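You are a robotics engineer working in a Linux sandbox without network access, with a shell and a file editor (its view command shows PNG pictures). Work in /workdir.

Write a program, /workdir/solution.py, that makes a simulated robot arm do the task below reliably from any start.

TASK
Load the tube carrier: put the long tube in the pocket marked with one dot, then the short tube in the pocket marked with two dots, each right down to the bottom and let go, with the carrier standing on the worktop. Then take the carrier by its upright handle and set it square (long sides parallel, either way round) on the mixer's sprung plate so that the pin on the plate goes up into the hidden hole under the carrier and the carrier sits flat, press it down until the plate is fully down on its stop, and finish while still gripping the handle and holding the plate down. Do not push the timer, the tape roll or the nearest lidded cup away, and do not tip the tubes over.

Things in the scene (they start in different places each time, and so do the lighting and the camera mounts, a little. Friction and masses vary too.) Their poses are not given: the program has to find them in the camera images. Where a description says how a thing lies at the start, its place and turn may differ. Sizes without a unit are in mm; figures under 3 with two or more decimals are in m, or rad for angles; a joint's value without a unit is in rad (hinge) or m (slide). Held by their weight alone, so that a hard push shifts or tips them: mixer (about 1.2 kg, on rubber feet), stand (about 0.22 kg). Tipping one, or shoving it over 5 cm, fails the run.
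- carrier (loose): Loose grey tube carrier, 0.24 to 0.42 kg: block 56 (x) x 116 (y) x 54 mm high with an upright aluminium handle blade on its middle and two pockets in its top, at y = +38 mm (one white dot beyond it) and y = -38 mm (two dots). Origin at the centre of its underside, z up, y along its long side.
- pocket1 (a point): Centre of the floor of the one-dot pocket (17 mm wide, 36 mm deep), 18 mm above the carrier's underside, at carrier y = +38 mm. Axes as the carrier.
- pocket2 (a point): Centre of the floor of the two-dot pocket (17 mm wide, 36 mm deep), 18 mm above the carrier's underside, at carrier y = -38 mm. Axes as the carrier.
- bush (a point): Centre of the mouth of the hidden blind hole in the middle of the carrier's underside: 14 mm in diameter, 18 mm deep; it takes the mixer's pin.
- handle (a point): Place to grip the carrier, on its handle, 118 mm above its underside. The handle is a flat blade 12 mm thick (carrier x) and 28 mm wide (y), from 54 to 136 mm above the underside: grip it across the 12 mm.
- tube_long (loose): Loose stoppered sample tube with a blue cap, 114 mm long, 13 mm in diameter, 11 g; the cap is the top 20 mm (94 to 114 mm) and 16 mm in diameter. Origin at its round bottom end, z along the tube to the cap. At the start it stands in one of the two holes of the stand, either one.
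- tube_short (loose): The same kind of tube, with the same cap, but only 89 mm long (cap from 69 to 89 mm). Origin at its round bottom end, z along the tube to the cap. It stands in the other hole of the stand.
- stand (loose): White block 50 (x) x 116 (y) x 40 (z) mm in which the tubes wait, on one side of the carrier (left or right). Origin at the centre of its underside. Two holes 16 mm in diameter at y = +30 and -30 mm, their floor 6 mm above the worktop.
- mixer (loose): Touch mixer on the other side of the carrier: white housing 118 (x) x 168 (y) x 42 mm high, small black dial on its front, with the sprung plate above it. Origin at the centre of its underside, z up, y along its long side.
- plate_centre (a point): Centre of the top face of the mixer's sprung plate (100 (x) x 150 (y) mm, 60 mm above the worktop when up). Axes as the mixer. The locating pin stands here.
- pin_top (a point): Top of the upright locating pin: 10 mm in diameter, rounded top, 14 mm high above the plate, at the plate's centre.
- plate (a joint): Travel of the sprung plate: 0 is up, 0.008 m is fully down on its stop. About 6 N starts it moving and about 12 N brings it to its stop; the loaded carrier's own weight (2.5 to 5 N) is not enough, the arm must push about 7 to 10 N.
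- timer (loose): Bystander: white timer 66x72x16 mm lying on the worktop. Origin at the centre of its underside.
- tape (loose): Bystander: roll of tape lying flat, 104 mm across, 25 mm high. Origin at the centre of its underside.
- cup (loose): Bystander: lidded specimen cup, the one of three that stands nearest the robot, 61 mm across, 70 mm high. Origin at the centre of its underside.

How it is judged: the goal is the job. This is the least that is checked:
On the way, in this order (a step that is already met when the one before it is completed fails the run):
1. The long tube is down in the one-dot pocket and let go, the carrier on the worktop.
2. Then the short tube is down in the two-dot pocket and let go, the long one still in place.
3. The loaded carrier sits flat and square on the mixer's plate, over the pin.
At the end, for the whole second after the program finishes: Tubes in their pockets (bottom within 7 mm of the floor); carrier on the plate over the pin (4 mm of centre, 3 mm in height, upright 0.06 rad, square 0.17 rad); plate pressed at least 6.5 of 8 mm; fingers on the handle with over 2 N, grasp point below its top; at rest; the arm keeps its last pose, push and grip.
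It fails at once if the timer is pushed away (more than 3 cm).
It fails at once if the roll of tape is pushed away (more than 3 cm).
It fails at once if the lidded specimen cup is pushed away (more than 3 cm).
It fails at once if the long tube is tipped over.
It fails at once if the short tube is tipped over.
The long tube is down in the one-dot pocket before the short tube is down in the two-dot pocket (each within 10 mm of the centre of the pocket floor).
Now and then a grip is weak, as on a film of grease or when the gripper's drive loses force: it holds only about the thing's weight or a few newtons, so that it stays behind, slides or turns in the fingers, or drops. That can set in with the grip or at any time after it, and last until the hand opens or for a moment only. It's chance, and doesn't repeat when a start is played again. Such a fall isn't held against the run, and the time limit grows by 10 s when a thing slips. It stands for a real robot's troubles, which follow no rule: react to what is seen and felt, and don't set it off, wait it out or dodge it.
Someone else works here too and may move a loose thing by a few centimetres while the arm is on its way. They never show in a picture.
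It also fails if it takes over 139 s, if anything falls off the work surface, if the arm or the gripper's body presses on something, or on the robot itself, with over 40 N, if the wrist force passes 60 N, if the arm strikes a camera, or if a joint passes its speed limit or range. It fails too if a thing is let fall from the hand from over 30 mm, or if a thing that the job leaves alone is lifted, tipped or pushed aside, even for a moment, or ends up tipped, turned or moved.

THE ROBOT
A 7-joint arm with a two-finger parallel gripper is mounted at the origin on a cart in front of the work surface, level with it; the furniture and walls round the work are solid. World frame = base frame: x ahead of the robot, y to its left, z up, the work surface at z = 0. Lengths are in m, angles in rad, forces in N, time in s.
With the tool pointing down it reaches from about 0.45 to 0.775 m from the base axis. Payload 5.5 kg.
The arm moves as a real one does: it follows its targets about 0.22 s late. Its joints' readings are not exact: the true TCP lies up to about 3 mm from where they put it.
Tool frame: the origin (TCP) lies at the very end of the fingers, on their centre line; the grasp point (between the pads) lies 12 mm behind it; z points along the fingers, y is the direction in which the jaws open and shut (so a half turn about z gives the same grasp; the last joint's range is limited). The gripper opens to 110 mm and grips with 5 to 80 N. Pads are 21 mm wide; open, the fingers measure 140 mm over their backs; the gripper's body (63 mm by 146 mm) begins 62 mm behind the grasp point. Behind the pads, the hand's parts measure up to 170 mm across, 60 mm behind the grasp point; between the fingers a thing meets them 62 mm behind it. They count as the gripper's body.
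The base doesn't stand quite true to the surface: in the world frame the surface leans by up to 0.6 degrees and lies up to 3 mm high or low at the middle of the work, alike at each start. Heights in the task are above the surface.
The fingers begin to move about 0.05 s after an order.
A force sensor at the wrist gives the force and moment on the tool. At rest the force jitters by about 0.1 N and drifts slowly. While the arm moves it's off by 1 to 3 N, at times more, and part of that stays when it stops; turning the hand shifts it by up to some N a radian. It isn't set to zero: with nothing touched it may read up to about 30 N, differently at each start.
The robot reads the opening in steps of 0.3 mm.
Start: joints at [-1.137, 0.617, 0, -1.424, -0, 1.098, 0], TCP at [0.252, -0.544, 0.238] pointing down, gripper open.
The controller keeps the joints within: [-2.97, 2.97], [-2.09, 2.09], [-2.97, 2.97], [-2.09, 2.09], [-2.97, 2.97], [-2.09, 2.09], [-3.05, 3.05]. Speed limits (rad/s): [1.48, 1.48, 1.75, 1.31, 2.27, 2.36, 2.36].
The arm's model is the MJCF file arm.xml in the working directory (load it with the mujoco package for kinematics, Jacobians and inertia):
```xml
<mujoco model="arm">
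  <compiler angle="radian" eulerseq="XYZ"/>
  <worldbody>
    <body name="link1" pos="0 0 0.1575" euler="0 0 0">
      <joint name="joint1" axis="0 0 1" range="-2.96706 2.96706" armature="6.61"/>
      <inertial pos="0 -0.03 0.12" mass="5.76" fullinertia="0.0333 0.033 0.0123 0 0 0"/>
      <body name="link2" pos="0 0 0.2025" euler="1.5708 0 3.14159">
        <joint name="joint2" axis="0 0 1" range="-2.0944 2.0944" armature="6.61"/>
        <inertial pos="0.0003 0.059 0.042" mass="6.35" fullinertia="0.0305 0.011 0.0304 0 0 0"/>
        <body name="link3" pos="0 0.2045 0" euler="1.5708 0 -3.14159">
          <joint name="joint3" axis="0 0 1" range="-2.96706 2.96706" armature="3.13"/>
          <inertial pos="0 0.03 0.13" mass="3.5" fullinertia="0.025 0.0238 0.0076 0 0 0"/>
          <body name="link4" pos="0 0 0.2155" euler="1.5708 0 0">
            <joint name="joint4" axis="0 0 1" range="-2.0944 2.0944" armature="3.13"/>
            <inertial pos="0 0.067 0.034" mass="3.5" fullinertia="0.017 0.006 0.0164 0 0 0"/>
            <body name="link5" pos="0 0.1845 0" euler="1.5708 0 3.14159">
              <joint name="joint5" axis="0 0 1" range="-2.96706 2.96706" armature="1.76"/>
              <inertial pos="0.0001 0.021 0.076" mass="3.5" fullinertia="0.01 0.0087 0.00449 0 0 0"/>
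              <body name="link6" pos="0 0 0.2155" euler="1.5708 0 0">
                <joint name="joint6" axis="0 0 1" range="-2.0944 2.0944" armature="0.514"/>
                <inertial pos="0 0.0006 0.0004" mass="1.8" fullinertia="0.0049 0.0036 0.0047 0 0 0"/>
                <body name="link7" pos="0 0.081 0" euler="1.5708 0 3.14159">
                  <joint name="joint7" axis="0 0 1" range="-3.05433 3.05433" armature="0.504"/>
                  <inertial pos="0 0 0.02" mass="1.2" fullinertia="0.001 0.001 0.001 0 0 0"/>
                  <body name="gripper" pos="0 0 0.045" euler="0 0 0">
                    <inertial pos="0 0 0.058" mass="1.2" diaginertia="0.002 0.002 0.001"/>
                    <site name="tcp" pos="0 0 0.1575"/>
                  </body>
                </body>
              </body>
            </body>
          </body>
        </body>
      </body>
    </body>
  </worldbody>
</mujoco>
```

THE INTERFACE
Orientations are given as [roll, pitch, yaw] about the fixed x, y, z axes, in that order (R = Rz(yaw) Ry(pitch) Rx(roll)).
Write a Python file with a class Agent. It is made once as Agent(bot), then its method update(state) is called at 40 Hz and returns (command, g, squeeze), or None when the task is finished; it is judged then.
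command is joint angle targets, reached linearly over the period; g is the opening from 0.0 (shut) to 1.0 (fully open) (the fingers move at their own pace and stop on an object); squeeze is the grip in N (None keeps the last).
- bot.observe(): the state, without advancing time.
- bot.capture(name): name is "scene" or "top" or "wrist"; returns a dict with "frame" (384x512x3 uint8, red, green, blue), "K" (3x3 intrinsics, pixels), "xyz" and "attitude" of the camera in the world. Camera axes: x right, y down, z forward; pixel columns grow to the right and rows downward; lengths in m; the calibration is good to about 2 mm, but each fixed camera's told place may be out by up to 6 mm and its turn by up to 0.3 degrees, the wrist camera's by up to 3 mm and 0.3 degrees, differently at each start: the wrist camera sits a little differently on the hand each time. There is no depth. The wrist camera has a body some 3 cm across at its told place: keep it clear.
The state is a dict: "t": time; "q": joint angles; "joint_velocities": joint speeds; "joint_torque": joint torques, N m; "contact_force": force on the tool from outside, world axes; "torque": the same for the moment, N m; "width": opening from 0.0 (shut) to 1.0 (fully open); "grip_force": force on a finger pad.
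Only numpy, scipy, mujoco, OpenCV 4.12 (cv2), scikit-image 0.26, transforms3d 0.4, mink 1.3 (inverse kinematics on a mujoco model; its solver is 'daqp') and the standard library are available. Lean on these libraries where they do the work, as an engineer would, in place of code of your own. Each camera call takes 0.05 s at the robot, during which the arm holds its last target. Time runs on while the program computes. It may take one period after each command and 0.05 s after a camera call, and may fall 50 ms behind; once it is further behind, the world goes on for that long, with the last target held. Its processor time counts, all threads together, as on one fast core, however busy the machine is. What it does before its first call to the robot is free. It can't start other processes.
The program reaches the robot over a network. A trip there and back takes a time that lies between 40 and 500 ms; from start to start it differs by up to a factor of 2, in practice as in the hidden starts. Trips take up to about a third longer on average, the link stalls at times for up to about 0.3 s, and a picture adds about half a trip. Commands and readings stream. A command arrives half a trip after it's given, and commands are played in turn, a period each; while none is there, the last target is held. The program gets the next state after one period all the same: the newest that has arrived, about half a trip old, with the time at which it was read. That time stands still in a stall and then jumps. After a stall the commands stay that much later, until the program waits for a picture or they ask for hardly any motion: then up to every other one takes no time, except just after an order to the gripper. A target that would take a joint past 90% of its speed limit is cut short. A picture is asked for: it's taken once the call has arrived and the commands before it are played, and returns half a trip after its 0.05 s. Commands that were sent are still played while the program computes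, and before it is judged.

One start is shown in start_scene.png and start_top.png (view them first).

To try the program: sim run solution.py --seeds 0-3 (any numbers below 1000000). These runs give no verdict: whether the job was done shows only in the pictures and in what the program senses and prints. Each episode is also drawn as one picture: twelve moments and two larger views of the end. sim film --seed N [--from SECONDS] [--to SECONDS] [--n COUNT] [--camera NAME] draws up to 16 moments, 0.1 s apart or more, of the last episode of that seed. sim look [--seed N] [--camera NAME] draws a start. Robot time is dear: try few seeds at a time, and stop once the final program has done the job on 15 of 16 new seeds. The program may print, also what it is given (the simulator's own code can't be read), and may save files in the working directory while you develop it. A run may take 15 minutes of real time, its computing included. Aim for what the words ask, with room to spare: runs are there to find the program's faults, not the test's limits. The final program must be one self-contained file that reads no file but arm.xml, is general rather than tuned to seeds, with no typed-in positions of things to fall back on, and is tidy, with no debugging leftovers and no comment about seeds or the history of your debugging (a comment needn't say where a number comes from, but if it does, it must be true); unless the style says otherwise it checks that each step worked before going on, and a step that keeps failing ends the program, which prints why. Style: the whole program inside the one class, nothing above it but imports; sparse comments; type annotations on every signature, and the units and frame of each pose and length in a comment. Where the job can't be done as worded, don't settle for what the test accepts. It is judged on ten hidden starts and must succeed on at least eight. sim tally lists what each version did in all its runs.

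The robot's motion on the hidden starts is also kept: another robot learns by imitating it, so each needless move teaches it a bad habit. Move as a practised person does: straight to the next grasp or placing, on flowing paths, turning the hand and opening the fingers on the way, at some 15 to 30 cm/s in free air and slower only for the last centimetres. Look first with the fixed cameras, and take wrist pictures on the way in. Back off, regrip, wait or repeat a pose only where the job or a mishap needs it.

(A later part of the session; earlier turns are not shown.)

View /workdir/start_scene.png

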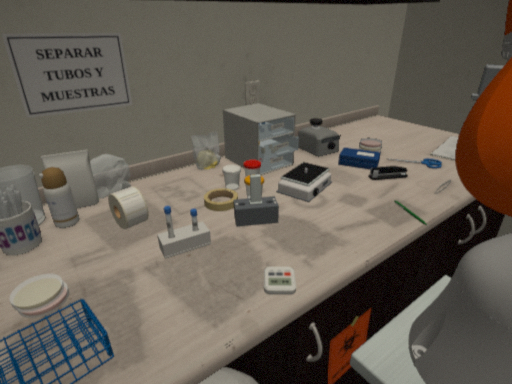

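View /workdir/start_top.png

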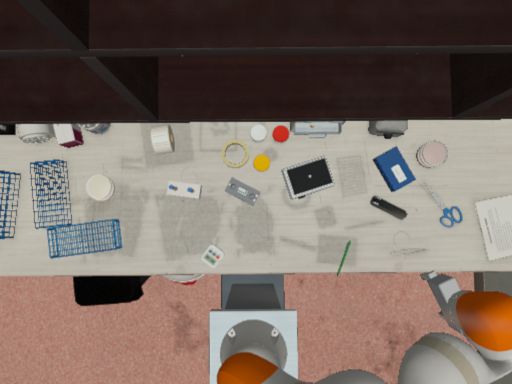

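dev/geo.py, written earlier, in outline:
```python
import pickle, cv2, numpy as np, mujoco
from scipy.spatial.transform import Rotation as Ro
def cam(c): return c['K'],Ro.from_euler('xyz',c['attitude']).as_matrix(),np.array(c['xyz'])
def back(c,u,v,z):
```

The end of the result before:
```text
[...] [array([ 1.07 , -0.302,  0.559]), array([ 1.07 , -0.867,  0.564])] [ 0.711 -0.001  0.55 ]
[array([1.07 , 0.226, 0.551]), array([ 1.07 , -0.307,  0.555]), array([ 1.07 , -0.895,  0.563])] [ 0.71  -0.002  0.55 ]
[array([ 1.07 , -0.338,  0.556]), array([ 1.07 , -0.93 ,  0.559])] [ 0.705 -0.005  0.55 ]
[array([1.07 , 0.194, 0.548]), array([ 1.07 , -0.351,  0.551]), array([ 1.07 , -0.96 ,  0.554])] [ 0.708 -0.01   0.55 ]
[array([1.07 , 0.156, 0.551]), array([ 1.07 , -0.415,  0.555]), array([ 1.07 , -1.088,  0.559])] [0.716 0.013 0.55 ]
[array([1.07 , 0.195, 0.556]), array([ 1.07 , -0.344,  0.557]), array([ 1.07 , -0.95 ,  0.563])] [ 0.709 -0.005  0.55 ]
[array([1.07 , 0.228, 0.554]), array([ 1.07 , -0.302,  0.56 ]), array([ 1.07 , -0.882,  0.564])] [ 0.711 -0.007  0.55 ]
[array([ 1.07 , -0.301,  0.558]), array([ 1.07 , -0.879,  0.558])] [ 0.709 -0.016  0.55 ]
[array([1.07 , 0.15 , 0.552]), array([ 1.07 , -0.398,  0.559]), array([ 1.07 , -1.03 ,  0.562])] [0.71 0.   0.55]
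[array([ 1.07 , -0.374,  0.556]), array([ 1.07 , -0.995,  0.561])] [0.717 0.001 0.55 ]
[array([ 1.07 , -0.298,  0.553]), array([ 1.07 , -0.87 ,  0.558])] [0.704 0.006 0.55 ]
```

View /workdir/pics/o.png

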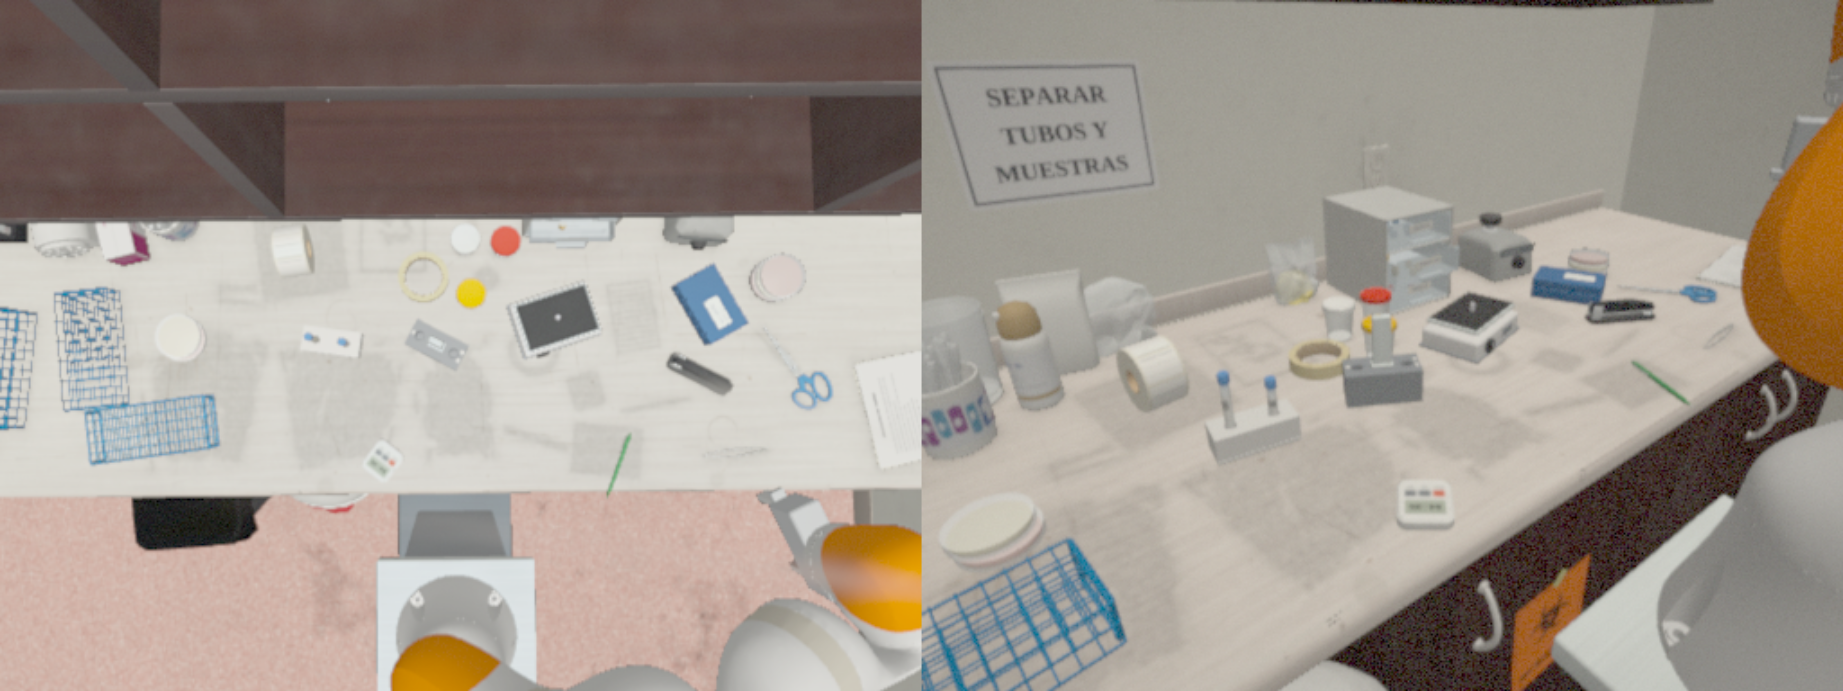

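```bash
cd /workdir; cat > dev/probe.py <<'E'
import numpy as np, pickle, mujoco, mink
from scipy.spatial.transform import Rotation as Ro
R0=np.array([[0,1,0],[1,0,0],[0,0,-1.]])
class Agent:
    def __init__(s, bot):
        s.bot=bot; s.m=mujoco.MjModel.from_xml_path('arm.xml'); s.d=mujoco.MjData(s.m)
        s.cfg=mink.Configuration(s.m); s.task=mink.FrameTask('tcp','site',1.,.5); s.post=mink.PostureTask(s.m,[0,0,.02,0,0,0,0]); s.post.set_target(np.zeros(7))
        s.st=bot.observe(); s.cfg.update(s.st['q']); p,R=s.fk(s.st['q']); s.pose=np.r_[p,Ro.from_matrix(R@R0.T).as_euler('xyz')]
        s.g=1.; s.f=10; s.log=[]; s.pics=[]; s.gen=s.run()
    def fk(s,q):
        s.d.qpos[:]=q; mujoco.mj_kinematics(s.m,s.d); return s.d.site_xpos[0].copy(), s.d.site_xmat[0].reshape(3,3).copy()
    def update(s,st):
        s.st=st
        try: next(s.gen)
        except StopIteration:
            pickle.dump((s.log,s.pics),open('/workdir/data/probe.pkl','wb')); return None
        s.task.set_target(mink.SE3.from_rotation_and_translation(mink.SO3.from_matrix(Ro.from_euler('xyz',s.pose[3:]).as_matrix()@R0),s.pose[:3]))
        for i in range(2): s.cfg.integrate_inplace(mink.solve_ik(s.cfg,[s.task,s.post],1.,'daqp',1e-6),1.)
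        s.log.append(np.r_[st['t'],s.pose[:3],s.fk(st['q'])[0],st['contact_force'],s.g,st['width'],st['grip_force'],st['torque']])
        return s.cfg.q.copy(),s.g,s.f
    def go(s,x,y,z,yaw,v=.2):
        a=s.pose.copy(); b=np.array([x,y,z,0,0,yaw]); n=int(40*max(.5,np.linalg.norm((b-a)[:3])/v+.2))
        for i in range(1,n+1):
            u=i/n; s.pose=a+(b-a)*(10*u**3-15*u**4+6*u**5); yield
    def wait(s,T):
        for i in range(int(T*40)): yield
    def pic(s,w=.4):
        yield from s.wait(w)
        c=s.bot.capture('wrist'); c['st']=s.bot.observe(); c['pose']=s.pose.copy(); s.pics.append(c)
    def run(s):
        yield from s.pic(0)
        yield from s.go(.482,-.01,.2,-.33); yield from s.pic()
        s.g=.4
        yield from s.go(.51,-.231,.2,.15); yield from s.pic()
        yield from s.go(.528,.377,.165,-.03); yield from s.pic(0); yield from s.pic()
        yield from s.go(.528,.377,.098,-.03,.08); yield from s.pic()
        s.g=0; yield from s.wait(1); yield from s.pic(0)
        yield from s.go(.528,.377,.18,-.03,.08); yield from s.pic()
        yield from s.go(.494,.026,.175,-.33); yield from s.pic()
        yield from s.go(.494,.026,.155,-.33); yield from s.pic()
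        yield from s.go(.482+.019,-.01+.03,.155,-.33)
        yield from s.go(.482+.019+.01,-.01+.03,.155,-.33)
        yield from s.go(.482+.019+.01,-.01+.03,.14,-.33,.005); yield from s.pic()
E
sim run dev/probe.py --seeds 0; python - <<'E'
import pickle,cv2,numpy as np
log,P=pickle.load(open('/workdir/data/probe.pkl','rb'))
L=[p['frame'] for p in P]; L+= [L[0]*0]*(-len(L)%3)
cv2.imwrite('/workdir/pics/o.png',np.vstack([np.hstack(L[i:i+3]) for i in range(0,len(L),3)])[...,::-1])
for p in P: print(p['xyz'],p['pose'],p['st']['t'],p['st']['width'])
E
python -c "import matplotlib"
```

View /workdir/pics/o.png

```text
seed 0: ran (27.39 s)
  peaks (forces smoothed over 0.04 s; joint_speed as a share of its limit): {'wrist_N': 18.54, 'joint_speed': 0.51}
seed 0 drawn, picture: /workdir/pics/film_15_0.png
1 run
[ 0.28292791 -0.60397709  0.37478686] [ 2.52202184e-01 -5.44449967e-01  2.37509058e-01 -1.59583113e-03
 -3.22731389e-06  4.33794418e-01] 0.35 0.9988235294117647
[ 0.46292639 -0.07452119  0.33717547] [ 0.482 -0.01   0.2    0.     0.    -0.33 ] 4.325 0.9988235294117647
[ 0.52279079 -0.29672051  0.33716839] [ 0.51  -0.231  0.2    0.     0.     0.15 ] 6.5333 0.39952941176470586
[0.52882797 0.30631897 0.30235549] [ 0.528  0.377  0.165  0.     0.    -0.03 ] 10.25 0.39952941176470586
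[0.52884415 0.30979912 0.30217156] [ 0.528  0.377  0.165  0.     0.    -0.03 ] 11.1333 0.39952941176470586
[0.52884105 0.30979801 0.23533326] [ 0.528  0.377  0.098  0.     0.    -0.03 ] 13.0417 0.39952941176470586
[0.52884386 0.30980121 0.23517383] [ 0.528  0.377  0.098  0.     0.    -0.03 ] 14.55 0.143420814479638
[0.52884637 0.30980111 0.31705103] [ 0.528  0.377  0.18   0.     0.    -0.03 ] 16.65 0.143420814479638
[ 0.47497417 -0.03829862  0.31217195] [ 0.494  0.026  0.175  0.     0.    -0.33 ] 19.475 0.143420814479638
[ 0.47494274 -0.03845114  0.29235471] [ 0.494  0.026  0.155  0.     0.    -0.33 ] 20.875 0.143420814479638
[ 0.49221444 -0.0445155   0.27762355] [ 0.511  0.02   0.14   0.     0.    -0.33 ] 25.925 0.143420814479638
Traceback (most recent call last):
  File "<string>", line 1, in <module>
    import matplotlib
ModuleNotFoundError: No module named 'matplotlib'
```

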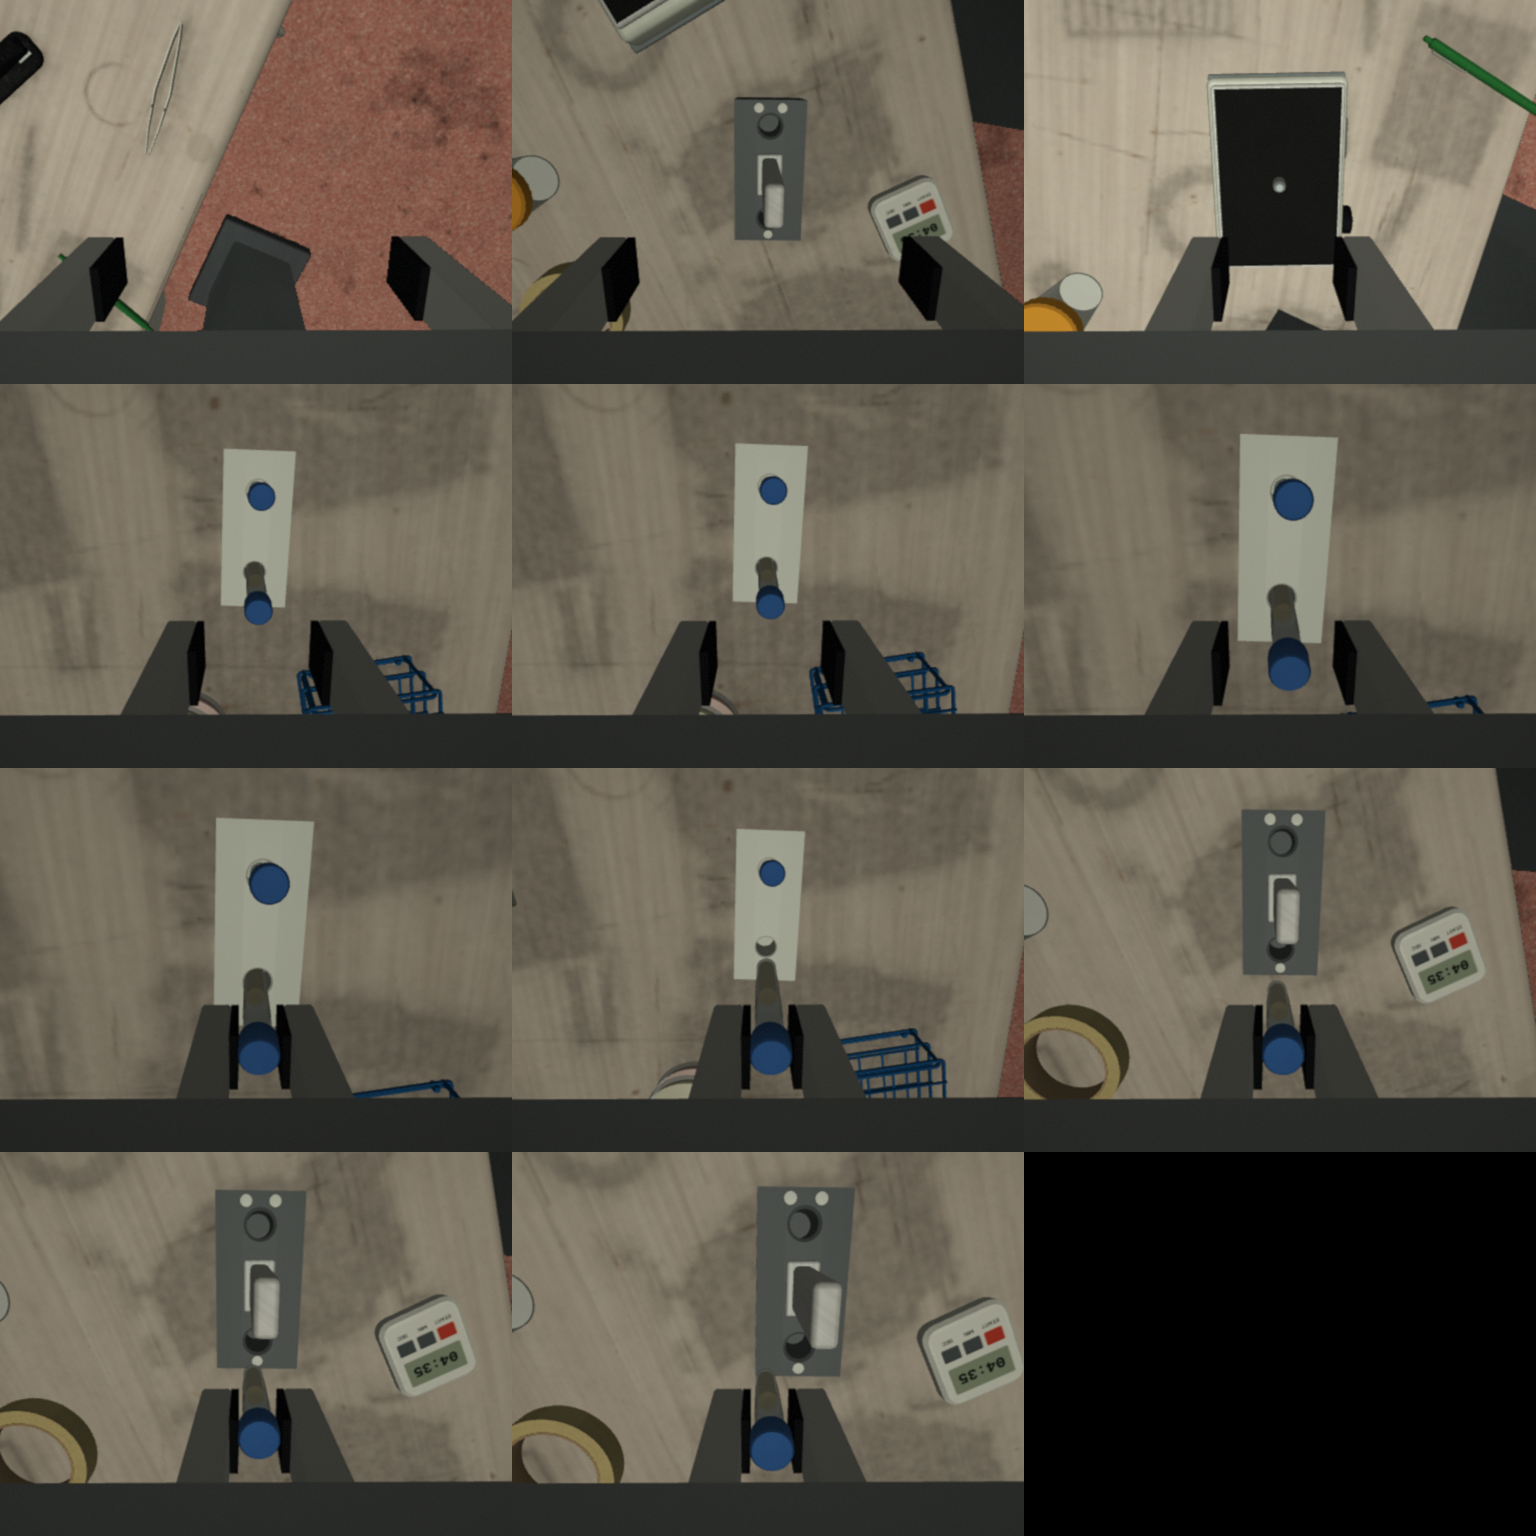

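```bash
cd /workdir; python - <<'E'
import pickle,cv2,numpy as np
np.set_printoptions(precision=4,suppress=True,linewidth=200)
log,P=pickle.load(open('/workdir/data/probe.pkl','rb'))
L=[cv2.resize((255*(P[i]['frame'][30:340,170:360]/255.)**.7).astype('u1'),None,fx=3,fy=3,interpolation=cv2.INTER_CUBIC) for i in (2,5,7,9,10,4)]
cv2.imwrite('/workdir/pics/o.png',np.vstack([np.hstack(L[i:i+3]) for i in range(0,len(L),3)])[...,::-1])
log=np.array(log)
for r in log[::6]:
    if 10<r[0]<16.6 or r[0]>20.8: print(r[:13])
E
```

View /workdir/pics/o.png

View /workdir/pics/film_15_0.png

```text
[10.3833  0.528   0.377   0.165   0.528   0.3768  0.165   2.6727  4.3819 -7.5393  0.4     0.3995  0.    ]
[10.5167  0.528   0.377   0.165   0.528   0.377   0.165   2.7266  4.5379 -7.5658  0.4     0.3995  0.    ]
[11.1583  0.528   0.377   0.1649  0.528   0.377   0.165   2.6542  4.4868 -7.477   0.4     0.3995  0.    ]
[11.3083  0.528   0.377   0.1614  0.528   0.377   0.165   2.6853  4.481  -7.5712  0.4     0.3995  0.    ]
[11.4583  0.528   0.377   0.1501  0.528   0.377   0.165   2.8077  4.4611 -7.4588  0.4     0.3995  0.    ]
[11.6083  0.528   0.377   0.133   0.528   0.377   0.1649  2.565   4.4617 -7.3016  0.4     0.3995  0.    ]
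[11.7583  0.528   0.377   0.1154  0.528   0.377   0.1632  2.6712  4.169  -6.6444  0.4     0.3995  0.    ]
[11.9083  0.528   0.377   0.103   0.5281  0.3771  0.1563  3.278   4.5821 -6.5298  0.4     0.3995  0.    ]
[12.0583  0.528   0.377   0.0982  0.5281  0.3771  0.143   2.6853  5.1493 -7.6649  0.4     0.3995  0.    ]
[12.2083  0.528   0.377   0.098   0.5281  0.3771  0.1264  2.7365  4.0673 -7.3705  0.4     0.3995  0.    ]
[12.3583  0.528   0.377   0.098   0.528   0.377   0.1115  2.9182  5.0522 -8.3878  0.4     0.3995  0.    ]
[12.5083  0.528   0.377   0.098   0.528   0.377   0.1024  2.8437  5.1617 -8.3377  0.4     0.3995  0.    ]
[13.15    0.528   0.377   0.098   0.528   0.377   0.098   2.9946  4.6271 -7.4315  0.      0.3995  0.    ]
[13.2917  0.528   0.377   0.098   0.528   0.377   0.098   2.8594  4.6649 -7.4508  0.      0.3995  0.    ]
[13.4333  0.528   0.377   0.098   0.528   0.377   0.098   2.802   4.6716 -7.4155  0.      0.3176  0.    ]
[13.6     0.528   0.377   0.098   0.528   0.377   0.098   2.7652  4.6027 -7.344   0.      0.1434 10.    ]
[13.7417  0.528   0.377   0.098   0.528   0.377   0.098   2.8832  4.6025 -7.3779  0.      0.1434 10.    ]
[13.8833  0.528   0.377   0.098   0.528   0.377   0.098   2.8756  4.6372 -7.4498  0.      0.1434 10.    ]
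[14.0333  0.528   0.377   0.098   0.528   0.377   0.098   2.8006  4.7089 -7.3357  0.      0.1434 10.    ]
[14.7     0.528   0.377   0.1     0.528   0.377   0.098   2.836   4.5641 -7.2838  0.      0.1434 10.    ]
[14.85    0.528   0.377   0.1084  0.528   0.377   0.098   2.8112  4.5599 -7.3414  0.      0.1434 10.    ]
[15.      0.528   0.377   0.1234  0.528   0.377   0.098   2.7438  4.6067 -7.6987  0.      0.1434 10.    ]
[15.1417  0.528   0.377   0.1422  0.528   0.377   0.099   2.1322  4.6441 -8.0739  0.      0.1434 10.    ]
[15.3     0.528   0.377   0.1602  0.5279  0.377   0.1047  2.5276  4.2973 -8.5885  0.      0.1434 10.    ]
[15.45    0.528   0.377   0.1732  0.528   0.377   0.1164  2.9042  5.1491 -7.8973  0.      0.1434 10.    ]
[15.5917  0.528   0.377   0.1792  0.5281  0.377   0.1314  3.0333  4.1094 -7.9352  0.      0.1434 10.    ]
[15.7417  0.528   0.377   0.18    0.5281  0.3771  0.1489  3.333   4.5833 -7.0968  0.      0.1434 10.    ]
[15.8833  0.528   0.377   0.18    0.5281  0.3771  0.1636  3.0624  4.8729 -7.2432  0.      0.1434 10.    ]
[16.05    0.528   0.377   0.18    0.5281  0.3771  0.1747  2.639   4.2076 -6.9666  0.      0.1434 10.    ]
[20.9833  0.4947  0.0254  0.155   0.494   0.026   0.155   3.0485  4.4965 -7.6193  0.      0.1434 10.    ]
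[21.1333  0.4982  0.0224  0.155   0.494   0.026   0.155   3.0649  4.5818 -7.7466  0.      0.1434 10.    ]
[21.2833  0.5008  0.0202  0.155   0.494   0.026   0.155   3.0324  4.6905 -7.6326  0.      0.1434 10.    ]
[21.4333  0.5013  0.02    0.155   0.4944  0.0256  0.155   2.9551  4.9294 -7.7439  0.      0.1434 10.    ]
[21.5833  0.5051  0.02    0.155   0.4964  0.024   0.155   2.6126  4.8445 -7.9577  0.      0.1434 10.    ]
[21.7333  0.51    0.02    0.155   0.4992  0.0216  0.155   3.0928  4.691  -7.771   0.      0.1434 10.    ]
[21.8833  0.511   0.02    0.155   0.5006  0.0204  0.155   2.7468  4.4824 -7.3331  0.      0.1434 10.    ]
[22.025   0.511   0.02    0.155   0.5028  0.0201  0.155   2.3093  4.6779 -7.554   0.      0.1434 10.    ]
[22.175   0.511   0.02    0.1549  0.5069  0.02    0.155   2.893   4.4142 -7.7983  0.      0.1434 10.    ]
[22.3333  0.511   0.02    0.1546  0.5099  0.02    0.155   3.2232  4.7472 -7.6552  0.      0.1434 10.    ]
[22.4833  0.511   0.02    0.1542  0.5107  0.02    0.155   2.7848  4.6532 -7.5691  0.      0.1434 10.    ]
[22.6333  0.511   0.02    0.1535  0.5109  0.02    0.1549  2.8283  4.611  -7.7298  0.      0.1434 10.    ]
[22.7667  0.511   0.02    0.1527  0.511   0.02    0.1548  2.8447  4.6335 -7.629   0.      0.1434 10.    ]
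[22.9333  0.511   0.02    0.1517  0.511   0.02    0.1544  2.7618  4.9314 -7.6698  0.      0.1434 10.    ]
[23.0833  0.511   0.02    0.1506  0.511   0.02    0.1539  2.7706  4.3536 -7.4245  0.      0.1434 10.    ]
[23.2333  0.511   0.02    0.1494  0.511   0.02    0.1532  2.5879  4.6637 -7.4844  0.      0.1434 10.    ]
[23.375   0.511   0.02    0.1481  0.511   0.02    0.1524  2.6909  4.6941 -7.6218  0.      0.1434 10.    ]
[23.5333  0.511   0.02    0.1467  0.511   0.02    0.1513  2.7912  4.8197 -7.7207  0.      0.1434 10.    ]
[23.6833  0.511   0.02    0.1454  0.511   0.02    0.1501  2.1719  4.3371 -7.3478  0.      0.1434 10.    ]
[23.8333  0.511   0.02    0.1442  0.511   0.02    0.1489  3.0219  4.3856 -7.7126  0.      0.1434 10.    ]
[23.975   0.511   0.02    0.1431  0.511   0.02    0.1477  2.4877  4.1994 -5.2253  0.      0.1434 10.0002]
[24.0583  0.511   0.02    0.1421  0.5112  0.02    0.1472  1.9331  3.2012  7.3389  0.      0.1434 10.    ]
[24.0583  0.511   0.02    0.1413  0.5112  0.02    0.1472  1.9331  3.2012  7.3389  0.      0.1434 10.    ]
[24.4167  0.511   0.02    0.1407  0.5114  0.0199  0.1446  2.8188  2.8692  6.7449  0.      0.1434  9.9978]
[24.5833  0.511   0.02    0.1403  0.5114  0.0199  0.1441  1.7153  2.9234 10.5686  0.      0.1434 10.0028]
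[24.7167  0.511   0.02    0.1401  0.5114  0.0199  0.1436  2.1404  3.2582  6.6372  0.      0.1434  9.9949]
[24.8833  0.511   0.02    0.14    0.5114  0.0199  0.1426  1.8601  3.393   8.5738  0.      0.1434  9.987 ]
[25.0333  0.511   0.02    0.14    0.5114  0.0199  0.1419  1.9449  3.1241  8.3128  0.      0.1434  9.9854]
[25.1833  0.511   0.02    0.14    0.5114  0.0199  0.1412  1.8871  2.8724 10.6738  0.      0.1434  9.9842]
[25.3333  0.511   0.02    0.14    0.5114  0.0199  0.1407  1.6916  3.0649  9.8102  0.      0.1434  9.9823]
```

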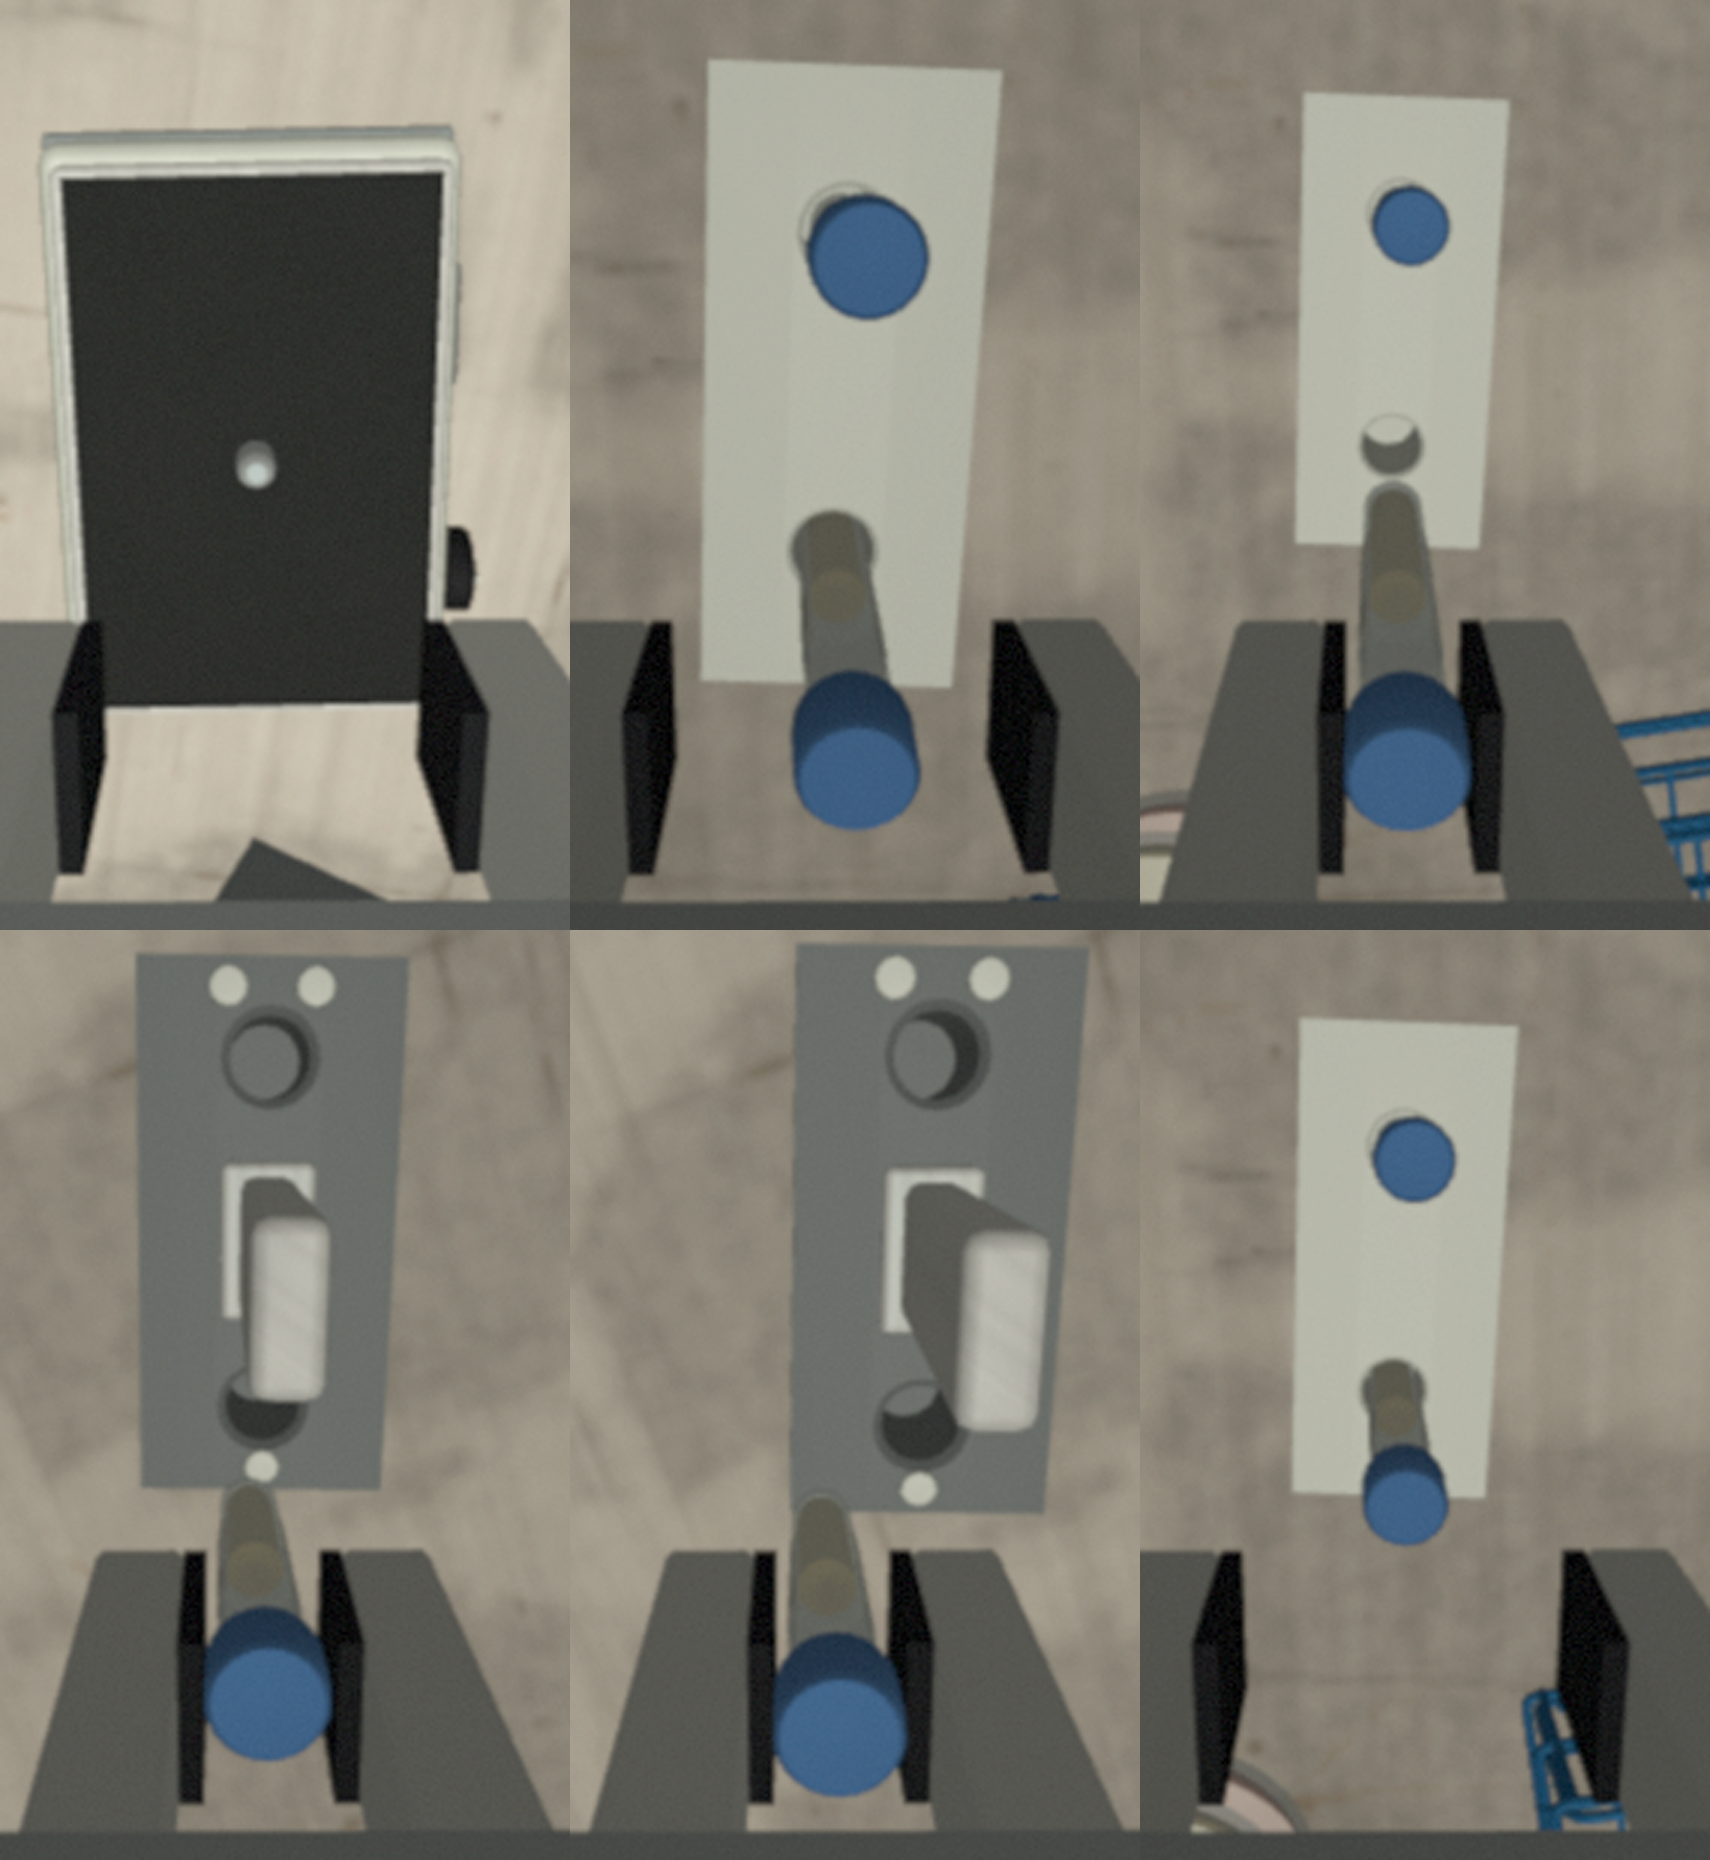

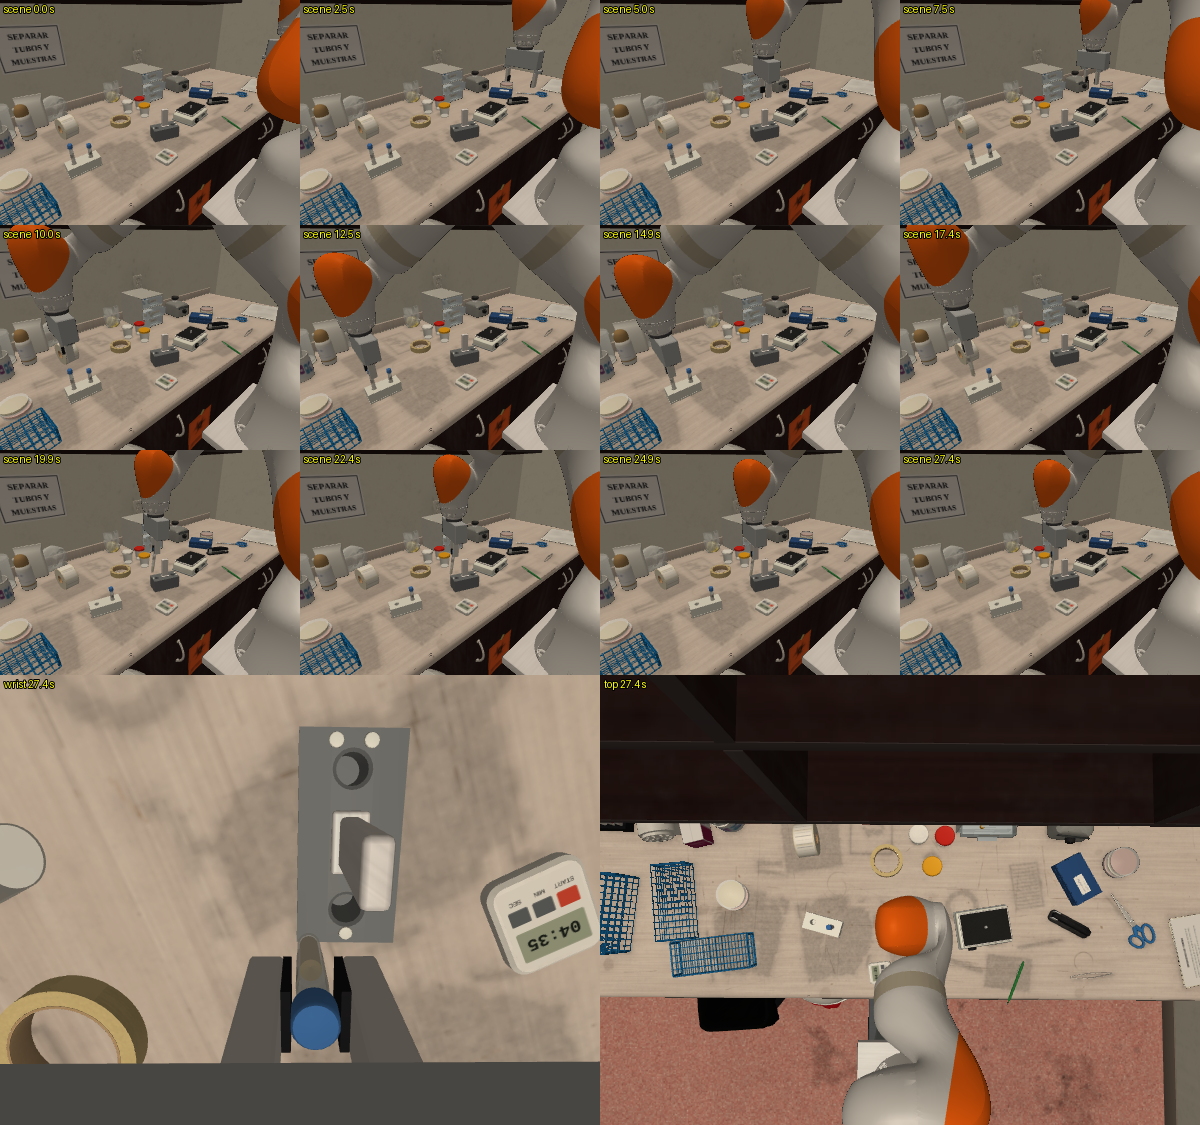

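```bash
cd /workdir; cat > dev/m.py <<'E'
from geo import *
log,P=pickle.load(open('data/probe.pkl','rb'))
def o(c,z,cx,cy,yaw,h=.09,s=.0002):
    K,R,p=cam(c); X,Y=np.meshgrid(np.arange(-.06,.06,s),np.arange(-h,h,s))
    W=np.dstack([cx+np.cos(yaw)*X-np.sin(yaw)*Y,cy+np.sin(yaw)*X+np.cos(yaw)*Y,X*0+z])
    Q=(W-p)@R@K.T
    im=cv2.remap(c['frame'],(Q[...,0]/Q[...,2]).astype('f4'),(Q[...,1]/Q[...,2]).astype('f4'),cv2.INTER_CUBIC)
    im=(255*(im/255.)**.7).astype('u1')
    return im
cv2.imwrite('pics/o.png',np.hstack([o(P[10],.054,.485,-.015,-.33),o(P[2],.06,.51,-.231,.15),o(P[5],.04,.528,.347,-.03)])[...,::-1])
a=[pickle.load(open(f'data/start_{k}.pkl','rb'))['wrist']['frame'][220:345] for k in (0,1)]
cv2.imwrite('pics/w.png',cv2.resize((255*(np.vstack(a)/255.)**.6).astype('u1'),None,fx=3.5,fy=3.5,interpolation=cv2.INTER_CUBIC)[...,::-1])
E
python dev/m.py
```

View /workdir/pics/o.png

View /workdir/pics/w.png

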